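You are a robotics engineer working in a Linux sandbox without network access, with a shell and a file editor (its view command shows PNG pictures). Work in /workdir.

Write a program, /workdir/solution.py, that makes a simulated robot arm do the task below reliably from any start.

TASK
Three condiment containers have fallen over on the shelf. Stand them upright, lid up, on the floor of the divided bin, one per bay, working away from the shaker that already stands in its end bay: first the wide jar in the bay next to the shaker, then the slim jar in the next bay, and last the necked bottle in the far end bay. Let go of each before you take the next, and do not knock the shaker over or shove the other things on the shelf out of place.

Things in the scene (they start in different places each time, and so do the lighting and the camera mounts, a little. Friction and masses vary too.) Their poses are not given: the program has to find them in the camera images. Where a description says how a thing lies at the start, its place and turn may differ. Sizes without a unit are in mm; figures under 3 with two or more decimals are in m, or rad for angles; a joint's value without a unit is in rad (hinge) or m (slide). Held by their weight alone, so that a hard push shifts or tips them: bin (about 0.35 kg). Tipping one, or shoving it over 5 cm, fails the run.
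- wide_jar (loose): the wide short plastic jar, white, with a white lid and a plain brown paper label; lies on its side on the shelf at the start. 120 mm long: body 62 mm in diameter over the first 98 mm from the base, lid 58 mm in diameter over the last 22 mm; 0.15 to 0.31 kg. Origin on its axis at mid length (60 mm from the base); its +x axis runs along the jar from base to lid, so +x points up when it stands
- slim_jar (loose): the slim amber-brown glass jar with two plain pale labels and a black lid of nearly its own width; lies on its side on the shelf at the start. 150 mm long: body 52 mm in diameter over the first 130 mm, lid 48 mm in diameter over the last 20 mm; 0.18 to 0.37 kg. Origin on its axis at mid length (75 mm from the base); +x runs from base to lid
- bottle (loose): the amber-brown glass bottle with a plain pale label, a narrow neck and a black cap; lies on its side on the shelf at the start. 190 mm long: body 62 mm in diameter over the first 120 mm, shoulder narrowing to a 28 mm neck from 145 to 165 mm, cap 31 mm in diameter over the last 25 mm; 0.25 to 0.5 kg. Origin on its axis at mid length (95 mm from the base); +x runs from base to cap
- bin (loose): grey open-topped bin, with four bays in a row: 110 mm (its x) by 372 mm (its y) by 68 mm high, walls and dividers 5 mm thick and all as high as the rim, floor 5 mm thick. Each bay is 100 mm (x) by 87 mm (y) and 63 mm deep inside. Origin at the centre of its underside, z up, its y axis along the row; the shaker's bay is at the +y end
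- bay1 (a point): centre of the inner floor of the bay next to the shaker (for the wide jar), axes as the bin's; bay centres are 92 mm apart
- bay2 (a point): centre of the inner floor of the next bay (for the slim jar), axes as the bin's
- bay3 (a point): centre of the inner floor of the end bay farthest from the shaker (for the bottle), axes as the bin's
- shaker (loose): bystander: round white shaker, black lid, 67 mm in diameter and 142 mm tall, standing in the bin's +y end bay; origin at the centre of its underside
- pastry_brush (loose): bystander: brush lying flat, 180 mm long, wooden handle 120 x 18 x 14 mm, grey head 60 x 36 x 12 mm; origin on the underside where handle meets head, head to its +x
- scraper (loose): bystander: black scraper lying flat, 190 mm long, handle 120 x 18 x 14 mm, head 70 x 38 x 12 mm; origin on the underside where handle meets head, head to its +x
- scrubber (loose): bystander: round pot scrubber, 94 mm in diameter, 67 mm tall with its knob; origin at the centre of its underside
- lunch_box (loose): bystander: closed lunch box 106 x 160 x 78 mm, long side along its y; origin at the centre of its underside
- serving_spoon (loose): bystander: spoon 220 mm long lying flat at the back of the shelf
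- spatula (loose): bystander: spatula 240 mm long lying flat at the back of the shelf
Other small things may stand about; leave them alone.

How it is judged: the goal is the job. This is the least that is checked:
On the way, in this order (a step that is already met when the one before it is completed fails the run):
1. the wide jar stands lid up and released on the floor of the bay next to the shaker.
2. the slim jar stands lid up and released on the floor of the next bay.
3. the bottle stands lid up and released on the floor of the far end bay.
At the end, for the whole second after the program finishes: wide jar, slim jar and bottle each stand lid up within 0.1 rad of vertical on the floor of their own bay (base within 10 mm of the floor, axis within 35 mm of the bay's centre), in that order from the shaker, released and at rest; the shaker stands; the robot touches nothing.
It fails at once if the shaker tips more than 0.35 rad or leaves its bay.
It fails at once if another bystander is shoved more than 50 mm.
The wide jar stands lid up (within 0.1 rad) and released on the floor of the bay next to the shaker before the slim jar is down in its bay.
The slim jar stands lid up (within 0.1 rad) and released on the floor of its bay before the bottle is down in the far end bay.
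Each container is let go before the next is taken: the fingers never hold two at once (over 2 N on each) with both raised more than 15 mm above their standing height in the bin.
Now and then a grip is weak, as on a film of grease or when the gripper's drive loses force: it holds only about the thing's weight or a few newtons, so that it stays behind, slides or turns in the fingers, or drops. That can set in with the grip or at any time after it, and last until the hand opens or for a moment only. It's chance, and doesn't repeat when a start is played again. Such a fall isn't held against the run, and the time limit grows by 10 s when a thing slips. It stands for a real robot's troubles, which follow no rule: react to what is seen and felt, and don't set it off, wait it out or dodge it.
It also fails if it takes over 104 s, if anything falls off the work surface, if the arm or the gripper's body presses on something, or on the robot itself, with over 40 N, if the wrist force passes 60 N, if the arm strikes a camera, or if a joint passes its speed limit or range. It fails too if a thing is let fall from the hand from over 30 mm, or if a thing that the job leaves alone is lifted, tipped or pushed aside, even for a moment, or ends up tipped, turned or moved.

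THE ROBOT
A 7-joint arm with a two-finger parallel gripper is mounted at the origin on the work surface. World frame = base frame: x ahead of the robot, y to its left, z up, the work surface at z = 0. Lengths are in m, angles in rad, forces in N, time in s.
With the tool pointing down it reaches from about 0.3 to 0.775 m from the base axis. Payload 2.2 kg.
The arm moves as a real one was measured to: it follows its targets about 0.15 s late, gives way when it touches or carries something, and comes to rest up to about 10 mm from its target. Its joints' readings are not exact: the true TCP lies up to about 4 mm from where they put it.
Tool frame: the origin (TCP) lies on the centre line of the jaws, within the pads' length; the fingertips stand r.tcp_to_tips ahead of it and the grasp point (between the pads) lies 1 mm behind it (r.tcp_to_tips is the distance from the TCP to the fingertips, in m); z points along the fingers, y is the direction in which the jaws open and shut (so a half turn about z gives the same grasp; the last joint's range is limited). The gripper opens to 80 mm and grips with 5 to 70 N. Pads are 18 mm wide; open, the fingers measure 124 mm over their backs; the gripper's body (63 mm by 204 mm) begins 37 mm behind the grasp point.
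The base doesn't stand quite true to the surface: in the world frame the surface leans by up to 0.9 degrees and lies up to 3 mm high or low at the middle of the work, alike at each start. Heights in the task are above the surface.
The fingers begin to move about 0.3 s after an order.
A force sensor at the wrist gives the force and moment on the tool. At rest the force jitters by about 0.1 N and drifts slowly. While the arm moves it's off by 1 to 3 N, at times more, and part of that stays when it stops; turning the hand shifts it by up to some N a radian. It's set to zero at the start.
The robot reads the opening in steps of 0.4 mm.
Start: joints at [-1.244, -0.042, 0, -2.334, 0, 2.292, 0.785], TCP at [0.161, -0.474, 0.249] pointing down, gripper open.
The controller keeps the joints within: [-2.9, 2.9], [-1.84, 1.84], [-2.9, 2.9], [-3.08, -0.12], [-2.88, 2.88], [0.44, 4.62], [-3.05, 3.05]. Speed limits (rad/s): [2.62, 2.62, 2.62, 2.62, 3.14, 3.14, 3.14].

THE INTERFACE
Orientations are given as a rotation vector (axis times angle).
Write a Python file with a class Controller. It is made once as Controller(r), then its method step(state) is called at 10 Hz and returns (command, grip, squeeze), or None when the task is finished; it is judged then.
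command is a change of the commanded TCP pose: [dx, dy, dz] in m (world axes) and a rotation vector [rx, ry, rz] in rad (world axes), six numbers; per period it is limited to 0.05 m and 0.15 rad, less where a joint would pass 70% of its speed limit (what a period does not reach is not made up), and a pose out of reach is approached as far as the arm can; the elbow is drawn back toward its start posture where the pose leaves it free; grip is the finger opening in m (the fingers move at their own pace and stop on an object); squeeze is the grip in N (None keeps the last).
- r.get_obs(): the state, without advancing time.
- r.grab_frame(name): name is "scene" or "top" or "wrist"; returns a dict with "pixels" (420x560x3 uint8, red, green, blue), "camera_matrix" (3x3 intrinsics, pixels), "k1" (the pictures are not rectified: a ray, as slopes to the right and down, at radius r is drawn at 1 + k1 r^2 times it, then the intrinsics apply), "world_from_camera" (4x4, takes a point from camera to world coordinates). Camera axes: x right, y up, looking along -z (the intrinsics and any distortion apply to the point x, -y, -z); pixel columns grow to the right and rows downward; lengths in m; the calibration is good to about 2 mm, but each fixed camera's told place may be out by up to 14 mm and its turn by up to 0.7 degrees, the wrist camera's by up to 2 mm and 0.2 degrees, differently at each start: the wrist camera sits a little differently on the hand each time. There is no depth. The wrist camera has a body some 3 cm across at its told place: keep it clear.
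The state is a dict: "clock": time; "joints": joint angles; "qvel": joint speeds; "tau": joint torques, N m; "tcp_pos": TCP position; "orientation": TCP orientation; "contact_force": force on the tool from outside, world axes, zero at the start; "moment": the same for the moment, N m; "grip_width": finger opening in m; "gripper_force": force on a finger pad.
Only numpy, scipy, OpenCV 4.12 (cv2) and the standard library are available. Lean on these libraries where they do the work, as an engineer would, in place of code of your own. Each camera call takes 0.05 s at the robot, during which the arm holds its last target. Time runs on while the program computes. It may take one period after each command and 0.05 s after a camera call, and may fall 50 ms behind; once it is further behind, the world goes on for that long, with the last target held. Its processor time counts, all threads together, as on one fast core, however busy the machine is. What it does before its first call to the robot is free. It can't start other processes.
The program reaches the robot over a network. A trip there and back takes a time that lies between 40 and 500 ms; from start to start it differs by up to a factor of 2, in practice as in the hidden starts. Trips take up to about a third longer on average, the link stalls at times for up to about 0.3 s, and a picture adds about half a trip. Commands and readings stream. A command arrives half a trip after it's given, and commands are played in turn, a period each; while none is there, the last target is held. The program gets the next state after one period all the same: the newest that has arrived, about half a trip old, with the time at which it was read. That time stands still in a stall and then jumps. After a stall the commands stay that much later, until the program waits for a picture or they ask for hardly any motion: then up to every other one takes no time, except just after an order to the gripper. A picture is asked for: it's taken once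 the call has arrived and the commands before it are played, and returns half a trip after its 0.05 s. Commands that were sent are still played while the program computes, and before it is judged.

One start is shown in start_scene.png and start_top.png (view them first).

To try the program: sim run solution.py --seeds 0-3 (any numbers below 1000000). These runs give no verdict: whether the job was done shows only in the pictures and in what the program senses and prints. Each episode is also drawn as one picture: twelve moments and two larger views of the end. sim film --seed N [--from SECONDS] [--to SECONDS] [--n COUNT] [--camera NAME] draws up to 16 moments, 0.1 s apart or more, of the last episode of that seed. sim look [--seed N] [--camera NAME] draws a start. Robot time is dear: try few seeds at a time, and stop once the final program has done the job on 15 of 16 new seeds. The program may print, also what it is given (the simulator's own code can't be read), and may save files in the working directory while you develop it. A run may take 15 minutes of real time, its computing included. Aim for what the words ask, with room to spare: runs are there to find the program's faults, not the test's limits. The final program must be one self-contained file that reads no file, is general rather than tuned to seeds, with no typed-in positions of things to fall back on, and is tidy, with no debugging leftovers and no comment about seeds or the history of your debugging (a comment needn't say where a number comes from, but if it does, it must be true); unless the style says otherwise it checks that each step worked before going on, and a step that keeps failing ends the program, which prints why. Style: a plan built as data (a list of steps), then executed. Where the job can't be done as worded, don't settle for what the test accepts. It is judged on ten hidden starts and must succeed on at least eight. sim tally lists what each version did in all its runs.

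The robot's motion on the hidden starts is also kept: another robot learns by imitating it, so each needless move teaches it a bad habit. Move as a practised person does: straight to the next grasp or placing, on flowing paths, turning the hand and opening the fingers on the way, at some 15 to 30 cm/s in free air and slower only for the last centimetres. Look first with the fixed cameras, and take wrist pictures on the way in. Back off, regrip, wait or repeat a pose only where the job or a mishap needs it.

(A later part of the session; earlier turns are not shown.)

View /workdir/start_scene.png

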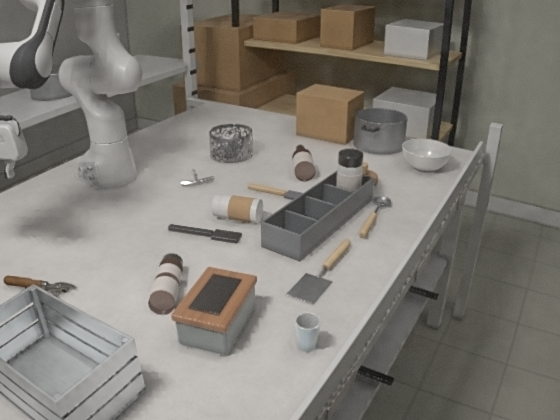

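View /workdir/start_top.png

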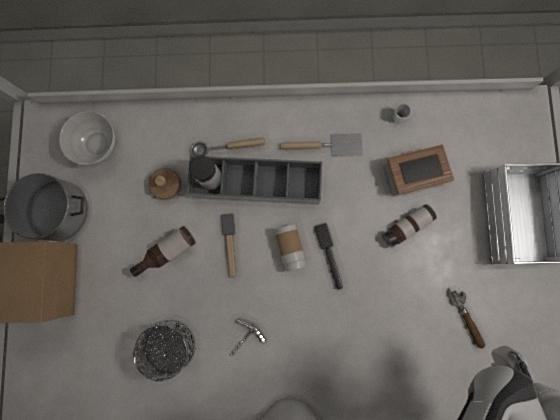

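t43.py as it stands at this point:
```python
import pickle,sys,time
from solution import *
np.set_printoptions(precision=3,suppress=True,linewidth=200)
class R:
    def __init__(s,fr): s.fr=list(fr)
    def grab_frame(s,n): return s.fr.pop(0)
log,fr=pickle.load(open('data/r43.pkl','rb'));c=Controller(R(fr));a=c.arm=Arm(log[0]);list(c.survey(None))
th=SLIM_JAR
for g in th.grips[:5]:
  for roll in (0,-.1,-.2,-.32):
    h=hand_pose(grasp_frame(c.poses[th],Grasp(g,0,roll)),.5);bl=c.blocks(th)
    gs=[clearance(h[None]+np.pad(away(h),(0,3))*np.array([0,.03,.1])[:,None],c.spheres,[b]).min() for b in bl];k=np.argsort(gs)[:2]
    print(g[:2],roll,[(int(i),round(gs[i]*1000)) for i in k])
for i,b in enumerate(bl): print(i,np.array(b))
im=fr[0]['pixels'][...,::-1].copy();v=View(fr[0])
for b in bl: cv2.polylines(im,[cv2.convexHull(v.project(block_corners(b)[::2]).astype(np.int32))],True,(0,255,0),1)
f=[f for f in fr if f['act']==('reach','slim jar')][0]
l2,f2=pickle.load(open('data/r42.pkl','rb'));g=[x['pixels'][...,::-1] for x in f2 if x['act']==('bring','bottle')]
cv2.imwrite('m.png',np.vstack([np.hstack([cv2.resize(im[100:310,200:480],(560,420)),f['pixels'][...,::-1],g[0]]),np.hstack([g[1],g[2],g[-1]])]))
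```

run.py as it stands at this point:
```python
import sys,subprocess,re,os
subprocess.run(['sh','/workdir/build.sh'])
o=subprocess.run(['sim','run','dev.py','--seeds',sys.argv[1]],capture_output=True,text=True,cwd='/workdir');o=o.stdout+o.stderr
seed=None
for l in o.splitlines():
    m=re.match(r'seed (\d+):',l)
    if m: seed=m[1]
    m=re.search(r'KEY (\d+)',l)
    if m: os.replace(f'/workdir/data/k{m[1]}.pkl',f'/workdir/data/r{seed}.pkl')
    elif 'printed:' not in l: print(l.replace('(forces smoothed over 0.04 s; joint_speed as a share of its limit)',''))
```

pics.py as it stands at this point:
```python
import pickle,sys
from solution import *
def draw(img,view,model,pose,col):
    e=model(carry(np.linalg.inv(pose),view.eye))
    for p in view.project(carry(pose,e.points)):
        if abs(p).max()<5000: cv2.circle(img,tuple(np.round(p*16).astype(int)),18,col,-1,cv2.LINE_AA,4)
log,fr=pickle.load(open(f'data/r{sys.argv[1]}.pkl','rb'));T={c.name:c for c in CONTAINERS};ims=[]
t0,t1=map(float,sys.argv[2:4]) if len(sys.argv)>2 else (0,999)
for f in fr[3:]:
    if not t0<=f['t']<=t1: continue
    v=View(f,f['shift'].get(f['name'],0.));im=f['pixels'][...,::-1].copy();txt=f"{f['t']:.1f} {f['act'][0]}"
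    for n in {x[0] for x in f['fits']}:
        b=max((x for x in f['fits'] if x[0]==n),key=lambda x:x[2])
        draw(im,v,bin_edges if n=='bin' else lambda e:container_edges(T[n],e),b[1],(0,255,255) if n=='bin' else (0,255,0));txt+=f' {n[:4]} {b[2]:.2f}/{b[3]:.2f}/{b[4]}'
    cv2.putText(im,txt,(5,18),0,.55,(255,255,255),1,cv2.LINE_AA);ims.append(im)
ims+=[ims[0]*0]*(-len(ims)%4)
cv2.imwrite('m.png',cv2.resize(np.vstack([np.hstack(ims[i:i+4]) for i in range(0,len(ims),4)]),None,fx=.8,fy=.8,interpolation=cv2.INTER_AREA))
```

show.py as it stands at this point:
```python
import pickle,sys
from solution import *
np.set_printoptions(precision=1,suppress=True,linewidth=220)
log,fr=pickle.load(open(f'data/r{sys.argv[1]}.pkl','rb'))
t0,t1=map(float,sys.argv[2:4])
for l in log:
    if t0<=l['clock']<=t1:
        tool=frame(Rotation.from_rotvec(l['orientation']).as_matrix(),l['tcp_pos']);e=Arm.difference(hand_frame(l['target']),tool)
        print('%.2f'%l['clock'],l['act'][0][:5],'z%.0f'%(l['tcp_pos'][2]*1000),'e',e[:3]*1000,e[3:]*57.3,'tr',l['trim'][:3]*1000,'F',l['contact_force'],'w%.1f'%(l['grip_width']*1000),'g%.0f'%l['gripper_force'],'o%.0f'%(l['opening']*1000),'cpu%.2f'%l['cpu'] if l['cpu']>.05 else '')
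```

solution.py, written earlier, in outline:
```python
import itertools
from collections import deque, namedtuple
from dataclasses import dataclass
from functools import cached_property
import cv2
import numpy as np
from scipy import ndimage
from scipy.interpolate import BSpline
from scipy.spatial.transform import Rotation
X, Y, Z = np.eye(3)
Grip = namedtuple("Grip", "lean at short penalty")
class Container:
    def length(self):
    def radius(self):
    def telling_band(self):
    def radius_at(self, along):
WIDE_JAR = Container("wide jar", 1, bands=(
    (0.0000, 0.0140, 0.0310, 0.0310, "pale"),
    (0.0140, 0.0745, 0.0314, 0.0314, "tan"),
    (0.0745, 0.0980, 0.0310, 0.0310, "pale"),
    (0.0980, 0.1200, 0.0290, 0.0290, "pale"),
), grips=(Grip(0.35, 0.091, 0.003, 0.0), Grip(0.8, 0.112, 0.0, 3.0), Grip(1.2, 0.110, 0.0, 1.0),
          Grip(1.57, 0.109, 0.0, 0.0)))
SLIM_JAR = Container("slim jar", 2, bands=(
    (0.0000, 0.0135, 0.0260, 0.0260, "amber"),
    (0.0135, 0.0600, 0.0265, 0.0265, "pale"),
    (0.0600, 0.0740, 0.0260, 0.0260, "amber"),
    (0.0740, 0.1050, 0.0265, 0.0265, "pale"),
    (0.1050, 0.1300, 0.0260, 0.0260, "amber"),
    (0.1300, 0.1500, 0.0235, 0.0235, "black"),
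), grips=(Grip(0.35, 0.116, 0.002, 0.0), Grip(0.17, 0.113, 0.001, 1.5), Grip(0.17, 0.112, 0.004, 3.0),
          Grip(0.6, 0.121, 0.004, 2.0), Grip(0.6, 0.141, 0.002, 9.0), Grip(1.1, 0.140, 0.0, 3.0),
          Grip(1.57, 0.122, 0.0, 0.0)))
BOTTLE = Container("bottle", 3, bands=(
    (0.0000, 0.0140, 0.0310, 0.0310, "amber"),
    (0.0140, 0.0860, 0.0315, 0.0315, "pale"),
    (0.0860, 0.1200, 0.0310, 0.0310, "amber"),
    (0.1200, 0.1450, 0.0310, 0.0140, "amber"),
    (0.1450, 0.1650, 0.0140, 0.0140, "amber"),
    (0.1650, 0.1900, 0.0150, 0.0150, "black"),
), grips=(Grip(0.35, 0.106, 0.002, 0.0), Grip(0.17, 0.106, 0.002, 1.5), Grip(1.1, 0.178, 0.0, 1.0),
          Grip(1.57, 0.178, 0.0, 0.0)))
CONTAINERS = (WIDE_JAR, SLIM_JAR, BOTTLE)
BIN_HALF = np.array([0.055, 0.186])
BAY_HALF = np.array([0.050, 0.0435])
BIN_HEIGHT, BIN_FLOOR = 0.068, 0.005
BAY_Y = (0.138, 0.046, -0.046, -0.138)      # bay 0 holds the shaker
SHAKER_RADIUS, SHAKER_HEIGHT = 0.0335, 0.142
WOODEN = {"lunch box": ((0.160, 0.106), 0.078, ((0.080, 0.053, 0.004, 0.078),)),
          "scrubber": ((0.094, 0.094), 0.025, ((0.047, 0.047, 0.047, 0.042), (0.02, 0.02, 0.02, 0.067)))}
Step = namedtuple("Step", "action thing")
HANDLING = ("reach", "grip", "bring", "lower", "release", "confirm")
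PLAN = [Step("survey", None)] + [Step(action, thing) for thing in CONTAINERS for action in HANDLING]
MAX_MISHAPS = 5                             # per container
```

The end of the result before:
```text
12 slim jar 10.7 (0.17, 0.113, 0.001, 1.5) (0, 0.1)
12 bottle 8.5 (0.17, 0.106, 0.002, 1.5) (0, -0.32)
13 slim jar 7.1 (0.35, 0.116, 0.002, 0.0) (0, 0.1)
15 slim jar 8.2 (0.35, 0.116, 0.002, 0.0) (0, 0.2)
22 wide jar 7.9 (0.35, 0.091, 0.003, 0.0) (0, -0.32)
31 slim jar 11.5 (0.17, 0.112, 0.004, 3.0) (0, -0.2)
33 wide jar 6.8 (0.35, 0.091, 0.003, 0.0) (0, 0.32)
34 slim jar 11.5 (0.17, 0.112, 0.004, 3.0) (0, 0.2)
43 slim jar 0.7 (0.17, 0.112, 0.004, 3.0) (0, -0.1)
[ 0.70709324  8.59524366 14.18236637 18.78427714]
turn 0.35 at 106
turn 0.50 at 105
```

```bash
cd /workdir && python3 t43.py | head -12; python3 - <<'E'
import pickle
from solution import *
log,fr=pickle.load(open('/workdir/data/r43.pkl','rb'))
class R:
    def __init__(s,fr): s.fr=list(fr)
    def grab_frame(s,n): return s.fr.pop(0)
c=Controller(R(fr));a=c.arm=Arm(log[0]);list(c.survey(None));th=SLIM_JAR
for roll in (-.1,-.2):
  h=hand_pose(grasp_frame(c.poses[th],Grasp(th.grips[2],0,roll)),.5)
  g=[(clearance(h[None],c.spheres[i:i+1],c.blocks(th))[0],i) for i in range(len(c.spheres))];g.sort()
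  for d,i in g[:3]: print(roll,round(d*1000,1),c.spheres[i],carry(hand_frame(h),c.spheres[i,:3]).round(3))
E
```

```text
(0.35, 0.116) 0 [(0, -15), (4, 10)]
(0.35, 0.116) -0.1 [(0, -8), (4, 5)]
(0.35, 0.116) -0.2 [(0, -5), (4, 3)]
(0.35, 0.116) -0.32 [(4, -3), (0, 0)]
(0.17, 0.113) 0 [(0, -10), (4, 11)]
(0.17, 0.113) -0.1 [(0, -2), (4, 3)]
(0.17, 0.113) -0.2 [(4, -1), (0, 5)]
(0.17, 0.113) -0.32 [(4, -4), (5, -2)]
(0.17, 0.112) 0 [(0, -7), (4, 13)]
(0.17, 0.112) -0.1 [(0, 1), (4, 4)]
(0.17, 0.112) -0.2 [(4, -2), (5, 7)]
(0.17, 0.112) -0.32 [(4, -4), (5, -1)]
-0.1 0.7 [ 0.0235  0.0752 -0.046   0.009 ] [ 0.604 -0.223  0.077]
-0.1 2.6 [ 0.0235  0.094  -0.046   0.009 ] [ 0.62  -0.232  0.079]
-0.1 3.7 [ 0.0235 -0.094  -0.046   0.009 ] [ 0.456 -0.142  0.061]
-0.2 -1.8 [ 0.0235 -0.094  -0.046   0.009 ] [ 0.453 -0.141  0.051]
-0.2 7.5 [ 0.0235  0.0752 -0.046   0.009 ] [ 0.599 -0.22   0.084]
-0.2 8.5 [ 0.0235 -0.094  -0.07    0.009 ] [ 0.451 -0.135  0.074]
```

```bash
cd /workdir && sed -n 1,115p solution.py; grep -n "#" solution.py | sed -n 1,200p | cut -c1-150 | tail -n +14; grep -n -i "seed\|debug\|open(" solution.py
```

```text
"""Stand three fallen condiment containers upright in the bays of a divided bin.

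The job is the list PLAN; Controller executes it step by step and checks each step. When a step
fails, a remedy and that container's steps are put at the head of the list again.

Seeing:   banded models of the containers and a wire model of the bin are found by colour in
          the fixed cameras and then fitted to edges, most exactly in the wrist camera.
Handling: a container is gripped across its body near the lid with the hand leaning a little
          toward the lid, and is turned upright on the way to its bay. Grasp, placing and route
          are chosen by clearance from the other things and by the arm's joint ranges.
"""
import itertools
from collections import deque, namedtuple
from dataclasses import dataclass
from functools import cached_property

import cv2
import numpy as np
from scipy import ndimage
from scipy.interpolate import BSpline
from scipy.spatial.transform import Rotation

cv2.setNumThreads(1)

X, Y, Z = np.eye(3)


# ---------------------------------------------------------------- the things and the job

# A way to hold a container: how far the hand leans toward the lid, where the pads go (from the
# base), how far they stay short of the axis, and how much less it is liked than the best way.
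Grip = namedtuple("Grip", "lean at short penalty")


@dataclass(frozen=True)
class Container:
    """A solid of revolution about its x axis, with its origin at the centre of its base."""
    name: str
    bay: int
    bands: tuple        # (from, to, radius at from, radius at to, colour), from base to lid
    grips: tuple

    @property
    def length(self):
        return self.bands[-1][1]

    @property
    def radius(self):
        return self.bands[0][2]

    @property
    def telling_band(self):
        """The longest band whose colour stands out from the table's."""
        return max((band for band in self.bands if band[4] in ("tan", "amber")),
                   key=lambda band: band[1] - band[0])

    def radius_at(self, along):
        stations = [s for band in self.bands for s in band[:2]]
        radii = [r for band in self.bands for r in band[2:4]]
        return np.interp(along, stations, radii, left=0.0, right=0.0)


WIDE_JAR = Container("wide jar", 1, bands=(
    (0.0000, 0.0140, 0.0310, 0.0310, "pale"),
    (0.0140, 0.0745, 0.0314, 0.0314, "tan"),
    (0.0745, 0.0980, 0.0310, 0.0310, "pale"),
    (0.0980, 0.1200, 0.0290, 0.0290, "pale"),
), grips=(Grip(0.35, 0.091, 0.003, 0.0), Grip(0.8, 0.112, 0.0, 3.0), Grip(1.2, 0.110, 0.0, 1.0),
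          Grip(1.57, 0.109, 0.0, 0.0)))
SLIM_JAR = Container("slim jar", 2, bands=(
    (0.0000, 0.0135, 0.0260, 0.0260, "amber"),
    (0.0135, 0.0600, 0.0265, 0.0265, "pale"),
    (0.0600, 0.0740, 0.0260, 0.0260, "amber"),
    (0.0740, 0.1050, 0.0265, 0.0265, "pale"),
    (0.1050, 0.1300, 0.0260, 0.0260, "amber"),
    (0.1300, 0.1500, 0.0235, 0.0235, "black"),
), grips=(Grip(0.35, 0.116, 0.002, 0.0), Grip(0.17, 0.113, 0.001, 1.5), Grip(0.17, 0.112, 0.004, 3.0),
          Grip(0.6, 0.121, 0.004, 2.0), Grip(0.6, 0.141, 0.002, 9.0), Grip(1.1, 0.140, 0.0, 3.0),
          Grip(1.57, 0.122, 0.0, 0.0)))
BOTTLE = Container("bottle", 3, bands=(
    (0.0000, 0.0140, 0.0310, 0.0310, "amber"),
    (0.0140, 0.0860, 0.0315, 0.0315, "pale"),
    (0.0860, 0.1200, 0.0310, 0.0310, "amber"),
    (0.1200, 0.1450, 0.0310, 0.0140, "amber"),
    (0.1450, 0.1650, 0.0140, 0.0140, "amber"),
    (0.1650, 0.1900, 0.0150, 0.0150, "black"),
), grips=(Grip(0.35, 0.106, 0.002, 0.0), Grip(0.17, 0.106, 0.002, 1.5), Grip(1.1, 0.178, 0.0, 1.0),
          Grip(1.57, 0.178, 0.0, 0.0)))
CONTAINERS = (WIDE_JAR, SLIM_JAR, BOTTLE)

BIN_HALF = np.array([0.055, 0.186])
BAY_HALF = np.array([0.050, 0.0435])
BIN_HEIGHT, BIN_FLOOR = 0.068, 0.005
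BAY_Y = (0.138, 0.046, -0.046, -0.138)      # bay 0 holds the shaker
SHAKER_RADIUS, SHAKER_HEIGHT = 0.0335, 0.142

# Wooden bystanders: the size and height of what shows from above, and the (half length,
# half width, corner radius, height) of each part.
WOODEN = {"lunch box": ((0.160, 0.106), 0.078, ((0.080, 0.053, 0.004, 0.078),)),
          "scrubber": ((0.094, 0.094), 0.025, ((0.047, 0.047, 0.047, 0.042), (0.02, 0.02, 0.02, 0.067)))}

# A step names a method of Controller, which raises Mishap when its own check fails.
Step = namedtuple("Step", "action thing")
HANDLING = ("reach", "grip", "bring", "lower", "release", "confirm")
PLAN = [Step("survey", None)] + [Step(action, thing) for thing in CONTAINERS for action in HANDLING]
MAX_MISHAPS = 5                             # per container


class Mishap(Exception):
    """A step did not work. After the step `remedy`, if there is one, the handling starts anew."""

    def __init__(self, reason, remedy="find_again"):
        super().__init__(reason)
        self.remedy = remedy

227:# Points on a model's edges, in its frame: the edge's direction, a direction that leads across
228:# it, and the change of colour expected in crossing (zero: any change of brightness).
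274:            matt = colour != "black"        # a lid's top may glare
406:# ---------------------------------------------------------------- finding things by colour
410:    groups = []     # (mask, [(along, toward the camera, sideways)])
562:    slips = ((0.0, 0.0), (0.012, 0.0), (0.0, 0.2), (0.004, 0.45))       # slide, turn
612:# An upright prism with rounded corners that stands for an obstacle.
677:                if mask is not bulky and 0.045 < half[0] < 0.075:    # a handle whose head does not show
683:# ---------------------------------------------------------------- the arm and the hand
684:# A hand pose is (x, y, z, yaw, roll, lean). With no roll or lean the tool points down and its
685:# camera side faces the heading `yaw`; lean tips the wrist toward that side. Yaw is not wrapped,
686:# so it also says which way round the last joint is wound.
690:         (0, 0, 1), (0.088, 0, 1))      # modified DH: length, offset, twist in quarter turns
695:ELBOW_PULL = 0.6 * np.array([0, 1, 1, 1, 1, 1, 0])      # toward the start posture, per second
768:        if (stopped := allowed != step).any():      # the other joints make up for one at its stop
829:# ---------------------------------------------------------------- paths
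848:# A flight sets off along the vector `leave` and comes in from `arrive`. Its style gives the share
849:# of the yaw and of the lean that is done at each control pose. Yawing while the tool points down
850:# keeps the wrist from winding up where tool and forearm would line up.
880:            + (excess(joints[..., 3], -1.0) / 0.2) ** 2             # elbow stretched
881:            + (excess(abs(joints[..., 4]), 1.7) / 0.3) ** 2         # forearm twisted
882:            + (excess(joints[:, -4:, 5], 3.3) / 0.15) ** 2)         # wrist bent backward
938:# ---------------------------------------------------------------- grasps and placings
941:LOOK_BACK = 0.10        # how far from the grasp the wrist camera takes its picture
942:RIM_GAP = 0.028         # between a carried container's base and the bin's rim
943:FRONT = 0.10            # how far before its bay a carried container's hold is checked
1001:# The chosen way with a container: the room around its grasp, the grasp and its hand pose, the
1002:# style of the flight to it, the yaw for placing, and the style of the flight to the bay.
1056:# ---------------------------------------------------------------- driving the arm
1058:SIDEWAYS = np.array([1, 1, 0, 1, 1, 1])     # trims everything but the height
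1066:    TURN_WEIGHT = np.array([1, 1, 1, 0.15, 0.15, 0.15])     # metres per radian, to compare errors
1123:        if lost.any():      # more than sag can explain: the robot has cut a command short
1174:# ---------------------------------------------------------------- the steps
1176:FOUND = 0.27            # the least score of a fit that is believed
1177:EMPTY = 0.02            # fingers closer than this hold nothing
1178:STICTION = 0.003        # how far short of its command a slow descent stops
1186:        self.mount = self.spheres = None        # the wrist camera and the hand, in the tool frame
1188:        self.anchored = False                   # whether the wrist camera has corrected the fixed ones
1191:        self.disturbed = set()                  # containers that a mishap may have moved
1193:        self.held = self.held_width = None      # the container in the tool frame, and its width
1224:    # ---- what is known of the scene
1282:        if self.disturbed and fit.seen >= 60 and fit.score < 0.7:       # it may have been pushed
1360:    # ---- the steps of the plan
1376:            if not fits or fits[0].score < FOUND / 2:       # the wrist camera will check it
1518:    # ---- the remedies
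```

```bash
cd /workdir && md5sum solution.py && sim run solution.py --seeds 100-103 | sed 's/(forces smoothed.*//'; sim film --seed 100 --camera top --n 2; python3 -c "
import cv2,glob,os
f=max(glob.glob('/workdir/pics/part_*_100.png'),key=os.path.getmtime);print(cv2.imread(f).shape)"; sim look --seed 100 --camera top
```

```text
8b3ad50ef3c5f5e9727d519ecde73c66  solution.py
seed 100: ran (33.7 s, 0.53 s of it while the program computed)
  peaks 
  printed:
    32.0 s: all three containers stand in their bays
seed 101: ran (34.45 s, 0.22 s of it while the program computed)
  peaks 
  printed:
    32.7 s: all three containers stand in their bays
seed 102: ran (59.22 s, 1.14 s of it while the program computed)
  peaks 
  printed:
    23.2 s: the slim jar touched on its way down
    23.3 s: the slim jar has moved in the fingers
    34.2 s: the bottle touched on its way down
    35.0 s: the bottle touched on its way down
    35.7 s: the bottle touched on its way down
    35.8 s: lower failed: the bottle does not go into its bay
    43.1 s: reach failed: there is no room for the hand beside the bottle
    57.6 s: all three containers stand in their bays
seed 103: ran (32.94 s, 0.52 s of it while the program computed)
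  peaks 
  printed:
    31.3 s: all three containers stand in their bays
seed 100 drawn, picture: /workdir/pics/film_58_100.png
seed 101 drawn, picture: /workdir/pics/film_58_101.png
seed 102 drawn, picture: /workdir/pics/film_58_102.png
seed 103 drawn, picture: /workdir/pics/film_58_103.png
4 run
picture: /workdir/pics/part_3_100.png
(450, 1200, 3)
picture: /workdir/pics/look_8.png
```

View /workdir/pics/film_58_102.png

```bash
cd /workdir && sim film --seed 102 --from 20.5 --to 36.5 --n 16 --camera wrist; sim tally | tail -8
```

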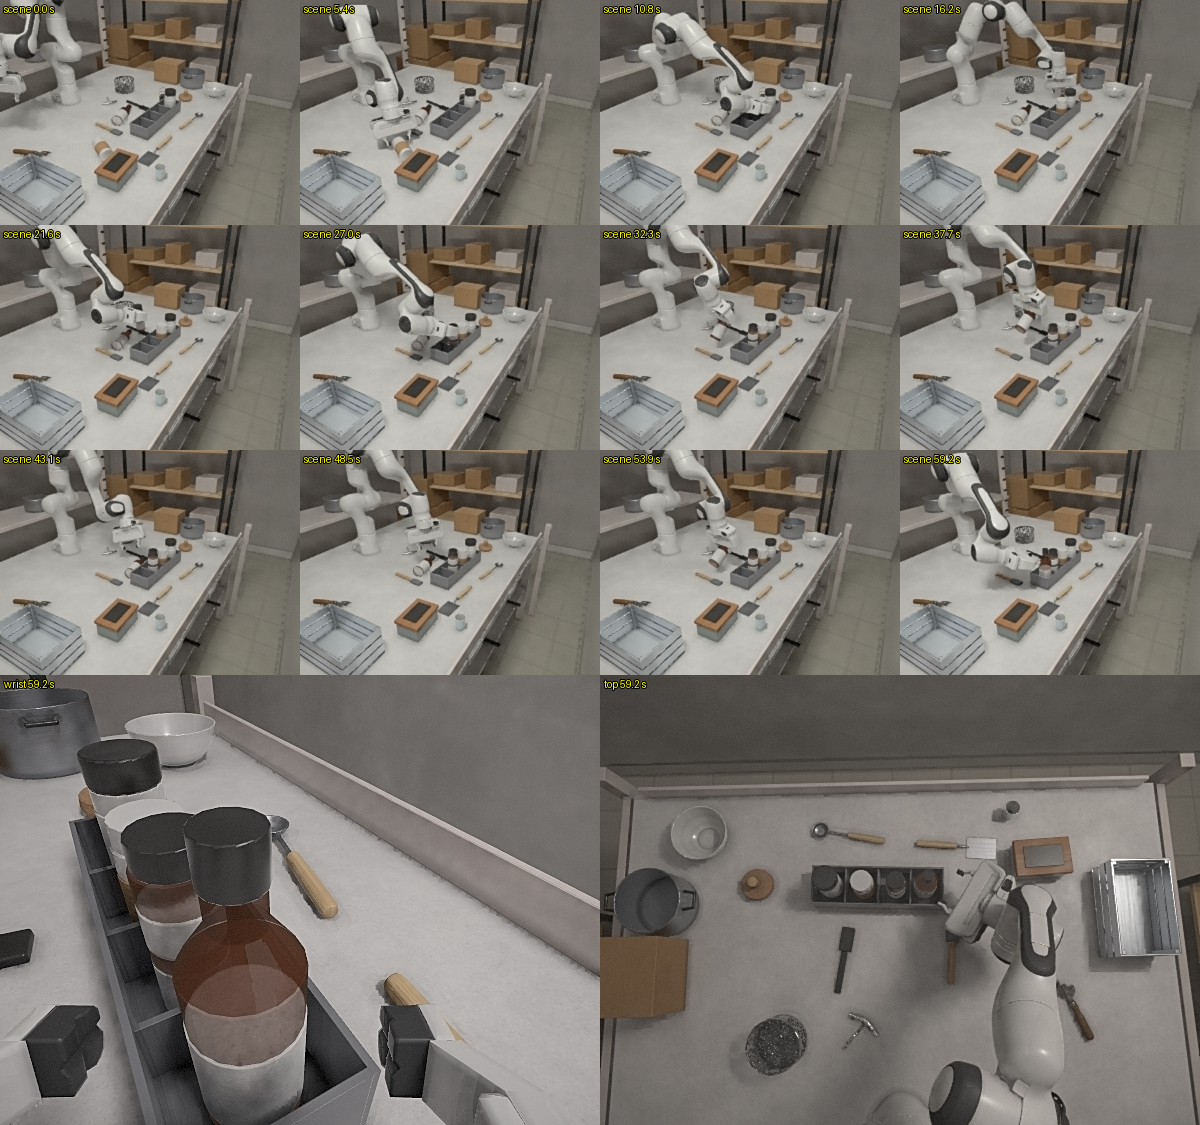

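```text
picture: /workdir/pics/part_4_102.png
version 8, dev.py: 1 runs, on seeds 30; peak wrist force 6 N, highest fall 0 mm, largest shift of a thing to be left alone 0 mm
version 9, dev.py: 1 runs, on seeds 31; peak wrist force 5 N, highest fall 19 mm, largest shift of a thing to be left alone 0 mm
version 10, dev.py: 2 runs, on seeds 32-33; peak wrist force 60 N, highest fall 65 mm, largest shift of a thing to be left alone 120 mm
version 11, dev.py: 1 runs, on seeds 33; peak wrist force 17 N, highest fall 39 mm, largest shift of a thing to be left alone 28 mm
version 12, dev.py: 2 runs, on seeds 34-35; peak wrist force 31 N, highest fall 54 mm, largest shift of a thing to be left alone 3 mm
version 13, dev.py: 2 runs, on seeds 34-35; peak wrist force 20 N, highest fall 64 mm, largest shift of a thing to be left alone 2 mm
version 14, dev.py: 4 runs, on seeds 40-43; peak wrist force 6 N, highest fall 0 mm, largest shift of a thing to be left alone 0 mm
version 15, solution.py as it stands: 4 runs, on seeds 100-103; peak wrist force 31 N, highest fall 0 mm, largest shift of a thing to be left alone 2 mm
```

```bash
cd /workdir && python3 run.py 102; python3 summ.py 102; python3 pics.py 102 0 37
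```

View /workdir/m.png

View /workdir/pics/part_4_102.png

```text
seed 102: ran (35.94 s, 0.61 s of it while the program computed)
  peaks : {'wrist_N': 6.03, 'joint_speed': 0.55}
      plan wide jar gap 24.7 (0.35, 0.091, 0.003, 0.0) (0, 0) [ 0.54 -0.31  0.03  2.64  0.    0.35] yaw 1.4
      plan slim jar gap 13.3 (0.17, 0.113, 0.001, 1.5) (0, 0.1) [ 0.53  0.31  0.03 -1.09  0.1   0.17] yaw 1.4
      plan bottle gap 17.6 (0.35, 0.106, 0.002, 0.0) (0, 0.1) [ 0.44 -0.01  0.03  1.78  0.1   0.35] yaw 1.0
    33.7 s: all three containers stand in their bays
seed 102 drawn, picture: /workdir/pics/film_59_102.png
1 run
== seed 102
 6.5 grasp wide e [-2.3  1.3  0.2] [ 0.1  0.1 -0. ] dF [-0.6 -1.   0.3] w 79.4 | place [ 0.7 -1.9 -5.5] tilt 0.013 dFz 8.8
 17.6 grasp slim e [-1.5 -0.9  0.1] [-0.4 -0.1  0.1] dF [-0.7 -0.4  0.2] w 60.1 | place [-1.4  0.5 -3.3] tilt 0.019 dFz 4.5
 28.3 grasp bott e [-1.6  0.1 -0.4] [ 0.3  0.3 -0.2] dF [-0.9  0.7 -0.9] w 69.9 | place [0.8 4.3 2.9] tilt 0.026 dFz 11.0
  room 0.56 trim max [ 7.8  8.8  6.2 38.8 26.1 25.8]
   4.4 reach w: wide 0.81/0.86/109 z-1.1 sh[-13.8 -11.6  -1. ] bin 0.00/0.00/0[-2.5  1.  -7.3]z-1.0
   8.8 bring w: bin 0.66/0.66/169[ 0.1 -2.6 -5.1]z1.2
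   12.0 confi w: bin 0.91/0.91/116[-1.3 -5.7 -4. ]z2.3
   15.3 reach w: slim 0.63/0.79/143 z0.8 sh[5.1 1.9 1.4] bin 0.49/0.49/27[-10.3   2.2  -3.9]z2.4
   21.1 bring w: bin 0.71/0.71/97[-0.6 -2.2 -3.8]z2.5
   24.4 confi w: bin 0.91/0.91/202[-1.7 -5.8 -3.5]z2.8
   26.5 reach w: bott 0.74/0.79/137 z1.3 sh[2.6 1.7 2.2] bin 0.67/0.67/58[-4.  -5.4 -3.2]z3.1
   30.3 bring w:
   30.3 bring s:
   30.3 bring w: bott 0.46/0.74/137 bin 0.96/0.96/72[-0. -0. -3.]z3.3
   33.7 confi w: bin 0.78/0.78/173[-0.7 -0.7 -2. ]z4.3
```

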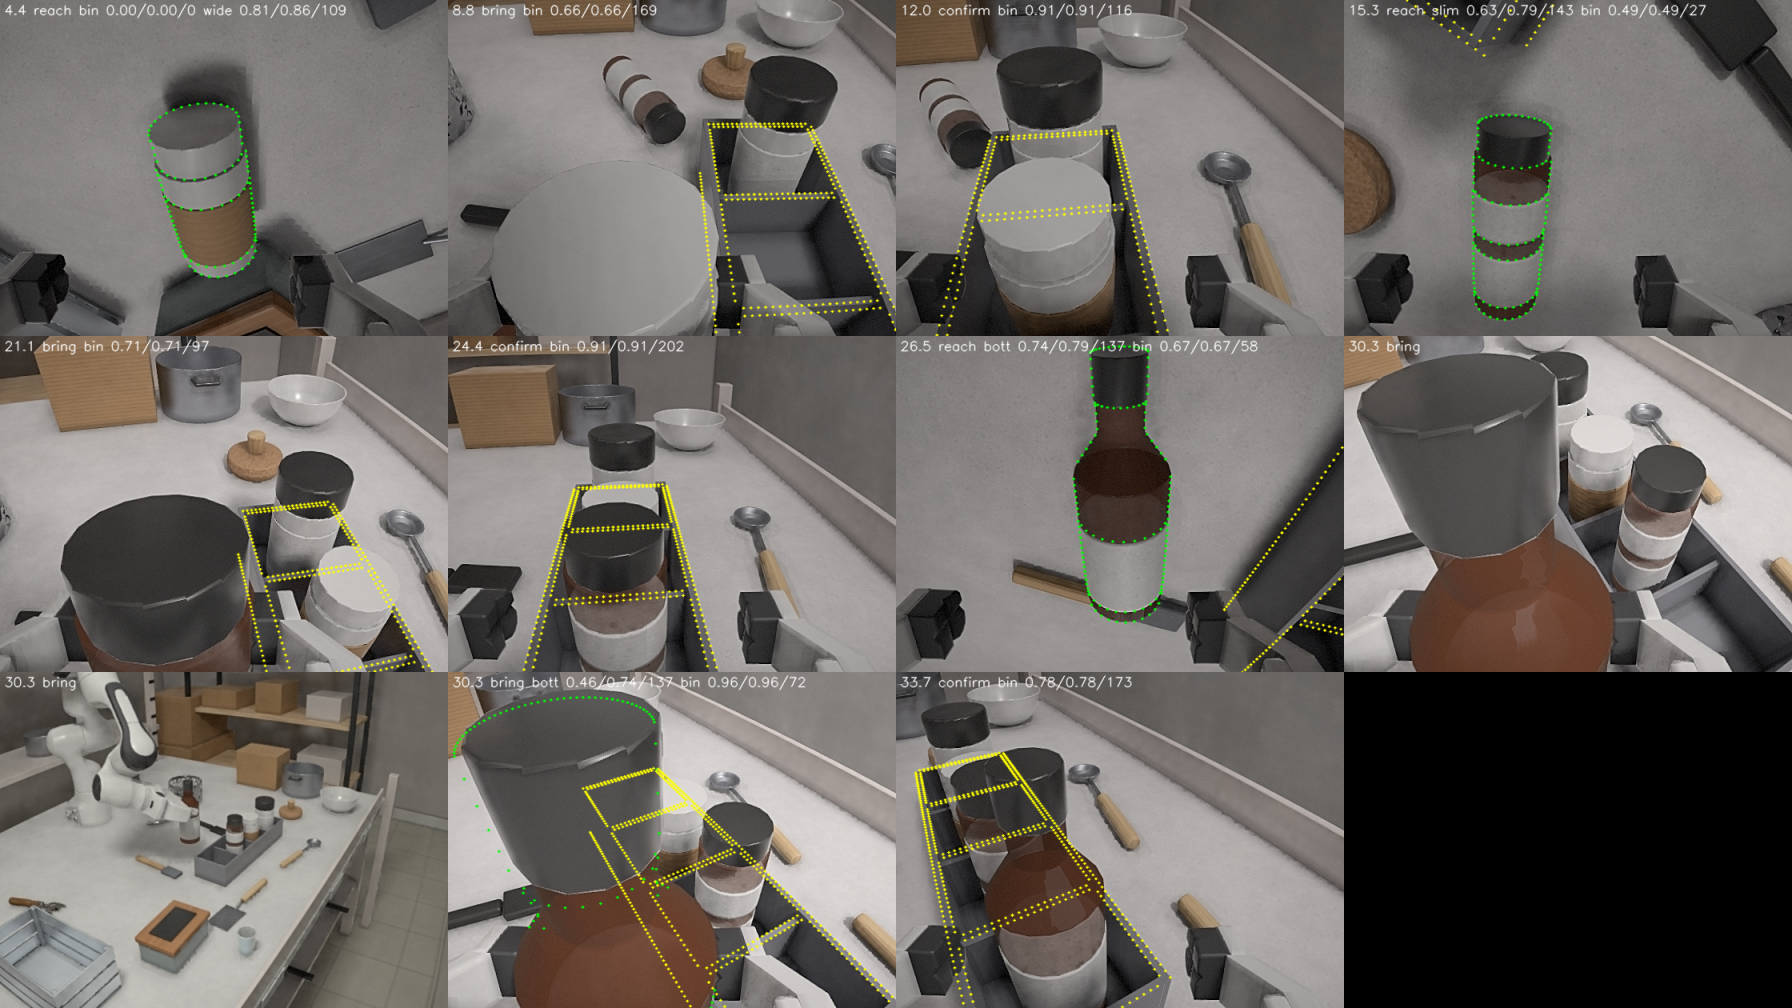

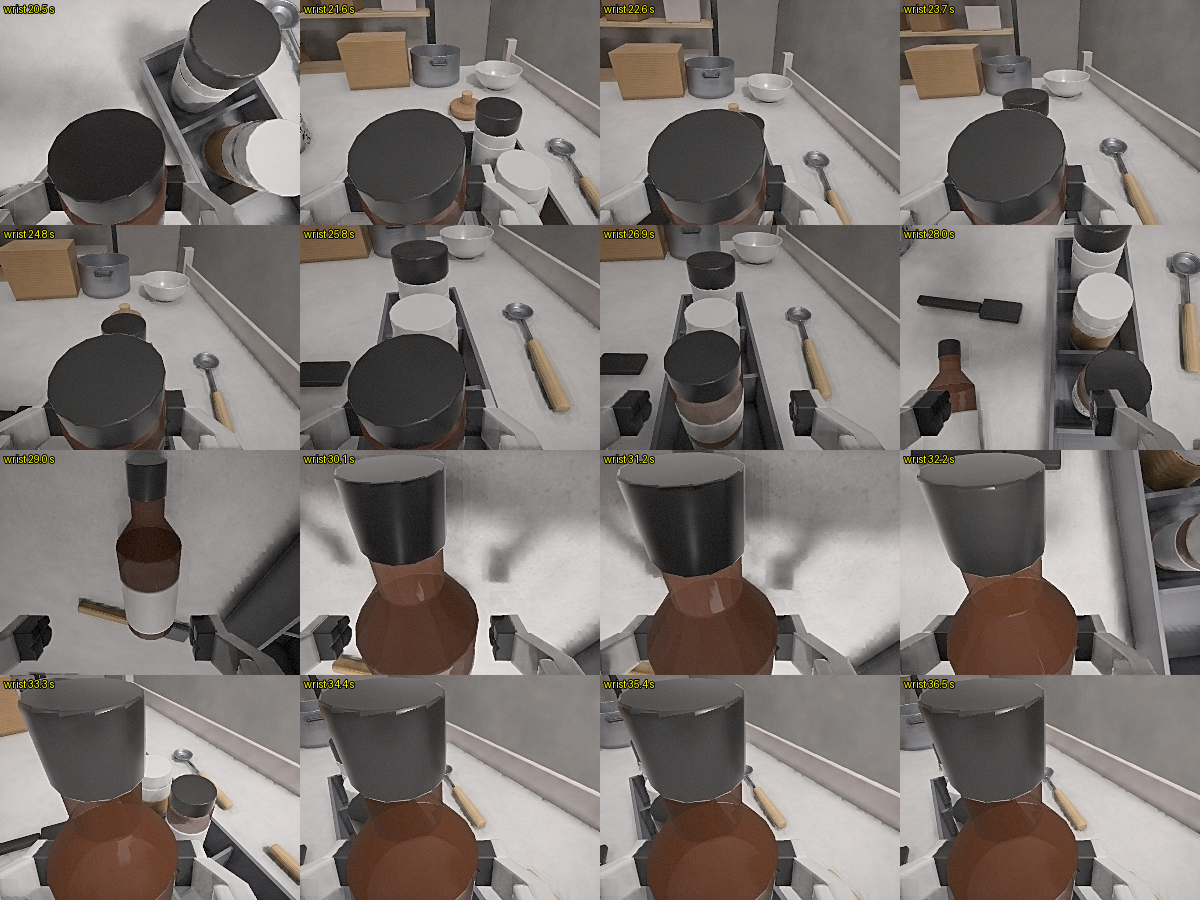

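```bash
cd /workdir && python3 show.py 102 21 24 | cut -c1-140; python3 show.py 102 30.2 33 | cut -c1-140; cat > fz.py <<'E'
import pickle,sys,glob,itertools,numpy as np
R=[]
for s in (1,2,3,4,5,6,7,8,9,12,16,22,30,40,41,42,43,102):
    log,fr=pickle.load(open(f'data/r{s}.pkl','rb'));o=[]
    for k,g in itertools.groupby(log,lambda l:l['act']):
        if k[0]!='lower': continue
        g=list(g);z=np.array([l['tcp_pos'][2] for l in g]);f=np.array([l['contact_force'][2] for l in g])
        d=np.array([f[i]-np.median(f[:i+1]) for i in range(len(f))]);m=z>z[-1]+.012;i=np.argmax(np.where(m,d,-9))
        o.append('%.1f@%d'%(d[i],1000*(z[i]-z[-1])))
    print(s,o)
E
python3 fz.py
```

```text
21.00 bring z198 e [ 19.7 -40.4  12.8] [26.8 -6.8  5.2] tr [-1.   8.8  6.2] F [-0.1 -2.7 -4.5] w50.3 g70 o0 
21.08 lower z207 e [ 31.8 -29.1   4.5] [21.7 -5.   3.8] tr [-1.   8.8  6.2] F [ 0.3 -2.3 -3.4] w50.3 g70 o0 cpu0.06
21.46 lower z207 e [ 36.  -10.9   4.1] [ 4.1 -0.7  0.4] tr [2.1 6.8 6.2] F [ 0.4 -0.1 -4.5] w50.3 g70 o0 
21.57 lower z205 e [ 55.3 -16.4   6.4] [ 2.3 -0.3  0.1] tr [3.  5.1 6.2] F [ 0.5  0.1 -4.1] w50.3 g70 o0 
21.66 lower z206 e [ 75.6 -20.1   4.9] [ 2.  -0.1  0. ] tr [2.7 4.1 6.2] F [-0.4  1.  -4.4] w50.3 g70 o0 
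21.78 lower z213 e [ 80.7 -19.5  -2.8] [2.2 1.1 0.3] tr [2.4 4.1 6.2] F [-0.9  0.5 -3.9] w50.3 g70 o0 
21.88 lower z219 e [ 73.1 -17.5 -13.5] [1.8 1.7 0.7] tr [2.5 4.  6.2] F [-0.9  0.7 -3.2] w50.3 g70 o0 
21.98 lower z223 e [ 51.7 -12.7 -25.8] [0.9 2.1 1.4] tr [2.4 3.9 6.2] F [ 0.4  1.4 -1.7] w50.3 g70 o0 
22.07 lower z223 e [ 32.7  -8.4 -38.7] [0.3 2.1 1.6] tr [2.5 3.8 6.2] F [ 1.   0.  -2.9] w50.3 g70 o0 
22.18 lower z218 e [ 16.7  -5.4 -53.3] [-0.2  1.8  1.6] tr [2.4 3.8 6.2] F [ 0.3  0.1 -3.1] w50.3 g70 o0 
22.27 lower z210 e [  7.   -4.1 -62.2] [-0.6  1.5  1.4] tr [2.2 3.3 6.2] F [ 1.5 -1.  -3. ] w50.3 g70 o0 
22.35 lower z203 e [  3.3  -3.6 -65.8] [-0.8  1.3  1.2] tr [2.6 2.6 6.2] F [ 1.  -0.6 -3.8] w50.3 g70 o0 
22.46 lower z190 e [  2.8  -3.2 -59.7] [-1.1  0.6  0.9] tr [3.2 2.1 6.2] F [-0.3 -0.  -2.6] w50.3 g70 o0 
22.56 lower z174 e [  4.6  -2.8 -48.8] [-1.3 -0.2  0.6] tr [3.8 2.  6.2] F [ 0.5  0.5 -3.2] w50.3 g70 o0 
22.67 lower z156 e [  6.4  -2.4 -34.3] [-1.6 -0.8  0.2] tr [4.4 1.9 6.2] F [-2.1  0.5 -5.3] w50.3 g70 o0 
22.77 lower z143 e [  6.1  -2.  -24.4] [-1.9 -1.1 -0.1] tr [5.2 1.7 6.2] F [ 0.1 -0.3 -4.9] w50.3 g70 o0 
22.88 lower z134 e [  4.   -1.5 -18.8] [-2.  -1.1 -0.2] tr [5.7 1.5 6.2] F [ 0.6 -0.7 -4.2] w50.3 g70 o0 
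22.97 lower z131 e [  2.6  -1.3 -17.4] [-2.  -1.  -0.4] tr [5.7 1.5 6.2] F [ 0.5  0.  -4.1] w50.3 g70 o0 
23.07 lower z129 e [  1.5  -1.  -16.4] [-1.9 -0.8 -0.5] tr [5.7 1.5 6.2] F [ 0.1  0.  -3.9] w50.3 g70 o0 
23.17 lower z126 e [  0.8  -0.7 -15.5] [-1.6 -0.7 -0.5] tr [5.7 1.5 6.2] F [ 0.3 -0.2 -3.9] w50.3 g70 o0 
23.28 lower z123 e [  0.4  -0.6 -13.7] [-1.2 -0.5 -0.5] tr [5.7 1.5 6.2] F [ 0.6  0.6 -3.8] w50.3 g70 o0 
23.38 relea z121 e [  0.3  -0.6 -11.7] [-1.1 -0.5 -0.5] tr [5.7 1.5 6.2] F [ 0.  -0.2 -0.4] w50.3 g70 o80 
23.48 relea z121 e [ -0.1  -0.6 -11.7] [-1.1 -0.4 -0.6] tr [5.7 1.5 6.2] F [ 0.1 -0.1 -1.8] w50.3 g70 o80 
23.57 relea z121 e [ -0.2  -0.6 -11.6] [-1.1 -0.4 -0.6] tr [5.7 1.5 6.2] F [-0.2  0.3  0.1] w50.3 g70 o80 
23.67 relea z121 e [ -0.2  -0.6 -11.5] [-1.1 -0.4 -0.6] tr [5.7 1.5 6.2] F [-0.5  0.5  1.4] w50.3 g70 o80 
23.76 relea z121 e [-1.  -5.5 -7.6] [-1.1 -0.4 -0.6] tr [5.7 1.5 6.2] F [-0.7  0.7  1.4] w50.3 g70 o80 
23.88 relea z121 e [ -2.7 -15.4   0.3] [-1.  -0.4 -0.7] tr [5.7 1.5 6.2] F [0.3 0.  0.3] w51.4 g0 o80 
23.98 relea z120 e [ -5.3 -30.1  12.9] [-1.  -0.3 -0.7] tr [5.7 1.5 6.2] F [ 0.1 -0.4 -0.3] w59.3 g0 o80 
30.24 bring z182 e [ 39.8 -18.5  22.4] [ 21.  -12.4 -11.5] tr [-0.1  4.8 -0.6] F [-0.4 -1.8 -2.9] w60.5 g37 o0 
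30.34 lower z192 e [ 44.5 -16.2  13. ] [15.3 -9.6 -8.3] tr [-0.1  4.8 -0.6] F [ 1.2 -0.2 -3.3] w60.1 g70 o0 cpu0.39
31.36 lower z196 e [31.7 -8.6  8.6] [ 1.9 -1.4 -1.1] tr [ 1.5  3.5 -0.6] F [-0.  -0.1 -3.8] w60.1 g70 o0 
31.44 lower z196 e [ 54.6 -12.7   8.7] [ 1.9 -1.4 -1.1] tr [ 2.5  2.7 -0.6] F [-0.1 -0.3 -3.4] w60.1 g70 o0 
31.57 lower z197 e [ 76.  -16.4   7.4] [ 1.9 -1.2 -1.1] tr [ 2.5  2.3 -0.6] F [-1.4  0.7 -3.8] w60.1 g70 o0 
31.67 lower z200 e [ 86.7 -18.3   3.2] [ 2.  -0.6 -1.1] tr [ 2.5  2.1 -0.6] F [-0.7 -0.3 -3.6] w60.1 g70 o0 
31.74 lower z203 e [ 87.4 -18.3  -3.8] [ 2.   0.1 -1. ] tr [ 2.6  2.  -0.6] F [-1.6 -0.9 -4.3] w60.1 g70 o0 
31.85 lower z207 e [ 69.8 -14.9 -14.8] [ 1.5  0.8 -0.7] tr [ 2.6  2.  -0.6] F [-0.9  1.4 -3.2] w60.1 g70 o0 
31.97 lower z207 e [ 43.4 -10.2 -29.3] [ 0.8  1.3 -0.6] tr [ 2.6  1.9 -0.6] F [ 0.7  0.1 -2.3] w60.1 g70 o0 
32.06 lower z205 e [ 25.3  -7.3 -46.3] [ 0.2  1.4 -0.5] tr [ 2.6  1.8 -0.6] F [ 1.6 -0.5 -2.6] w60.1 g70 o0 
32.16 lower z198 e [ 12.   -5.3 -56.6] [-0.3  1.4 -0.4] tr [ 2.7  1.3 -0.6] F [ 1.8 -0.8 -3.7] w60.1 g70 o0 
32.26 lower z189 e [  5.8  -4.4 -57.8] [-0.7  1.1 -0.3] tr [ 4.3  0.3 -0.6] F [ 0.9 -1.4 -3.1] w60.1 g70 o0 
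32.36 lower z176 e [  4.9  -4.  -52. ] [-1.1  0.3 -0.1] tr [ 5.1 -0.3 -0.6] F [ 1.2 -0.  -3.3] w60.1 g70 o0 
32.46 lower z159 e [  6.3  -3.7 -39.8] [-1.2 -0.3  0.1] tr [ 5.7 -0.5 -0.6] F [ 0.6  0.3 -4.8] w60.1 g70 o0 
32.56 lower z141 e [  7.3  -3.4 -25.7] [-1.3 -0.7  0.2] tr [ 6.2 -0.7 -0.6] F [-0.6  1.  -4.6] w60.1 g70 o0 
32.67 lower z126 e [  5.7  -2.6 -14.4] [-1.4 -0.8  0.4] tr [ 6.9 -1.  -0.6] F [-1.4 -0.6 -4.2] w60.1 g70 o0 
32.77 relea z120 e [ 2.7 -1.8 -7.7] [-1.5 -0.7  0.5] tr [ 6.9 -1.  -0.6] F [-2.2  2.6  7.5] w60.1 g70 o80 
32.83 relea z120 e [ 0.2 -1.8 -8. ] [-1.6 -0.4  0.5] tr [ 6.9 -1.  -0.6] F [ 0.4  0.5 -0.3] w60.1 g70 o80 
32.97 relea z120 e [-1.3 -1.4 -7.7] [-1.5 -0.2  0.3] tr [ 6.9 -1.  -0.6] F [-1.4  0.6  3.5] w60.1 g70 o80 
1 ['2.3@96', '1.1@68', '1.4@90']
2 ['1.5@95', '1.5@94', '2.0@53']
3 ['1.9@99', '2.2@82', '1.8@92']
4 ['1.4@83', '3.1@90', '1.9@63']
5 ['1.0@88', '1.0@93', '1.6@84']
6 ['1.9@73', '1.1@91', '2.0@95']
7 ['3.4@97', '1.2@73', '1.7@88']
8 ['1.8@95', '1.1@75', '1.6@83']
9 ['1.4@63', '1.3@95', '1.2@96']
12 ['1.5@75', '2.0@59', '2.7@52']
16 ['1.8@98', '1.5@86', '1.7@72']
22 ['1.5@94', '1.4@89', '1.6@76']
30 ['1.4@93', '1.5@80', '1.5@100']
40 ['2.0@91', '1.7@74', '1.9@92']
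41 ['1.2@99', '1.8@95', '1.4@90']
42 ['1.4@98', '1.6@48', '2.0@96']
43 ['1.3@98', '1.9@90', '1.2@87']
102 ['1.1@88', '2.1@100', '1.1@81']
```

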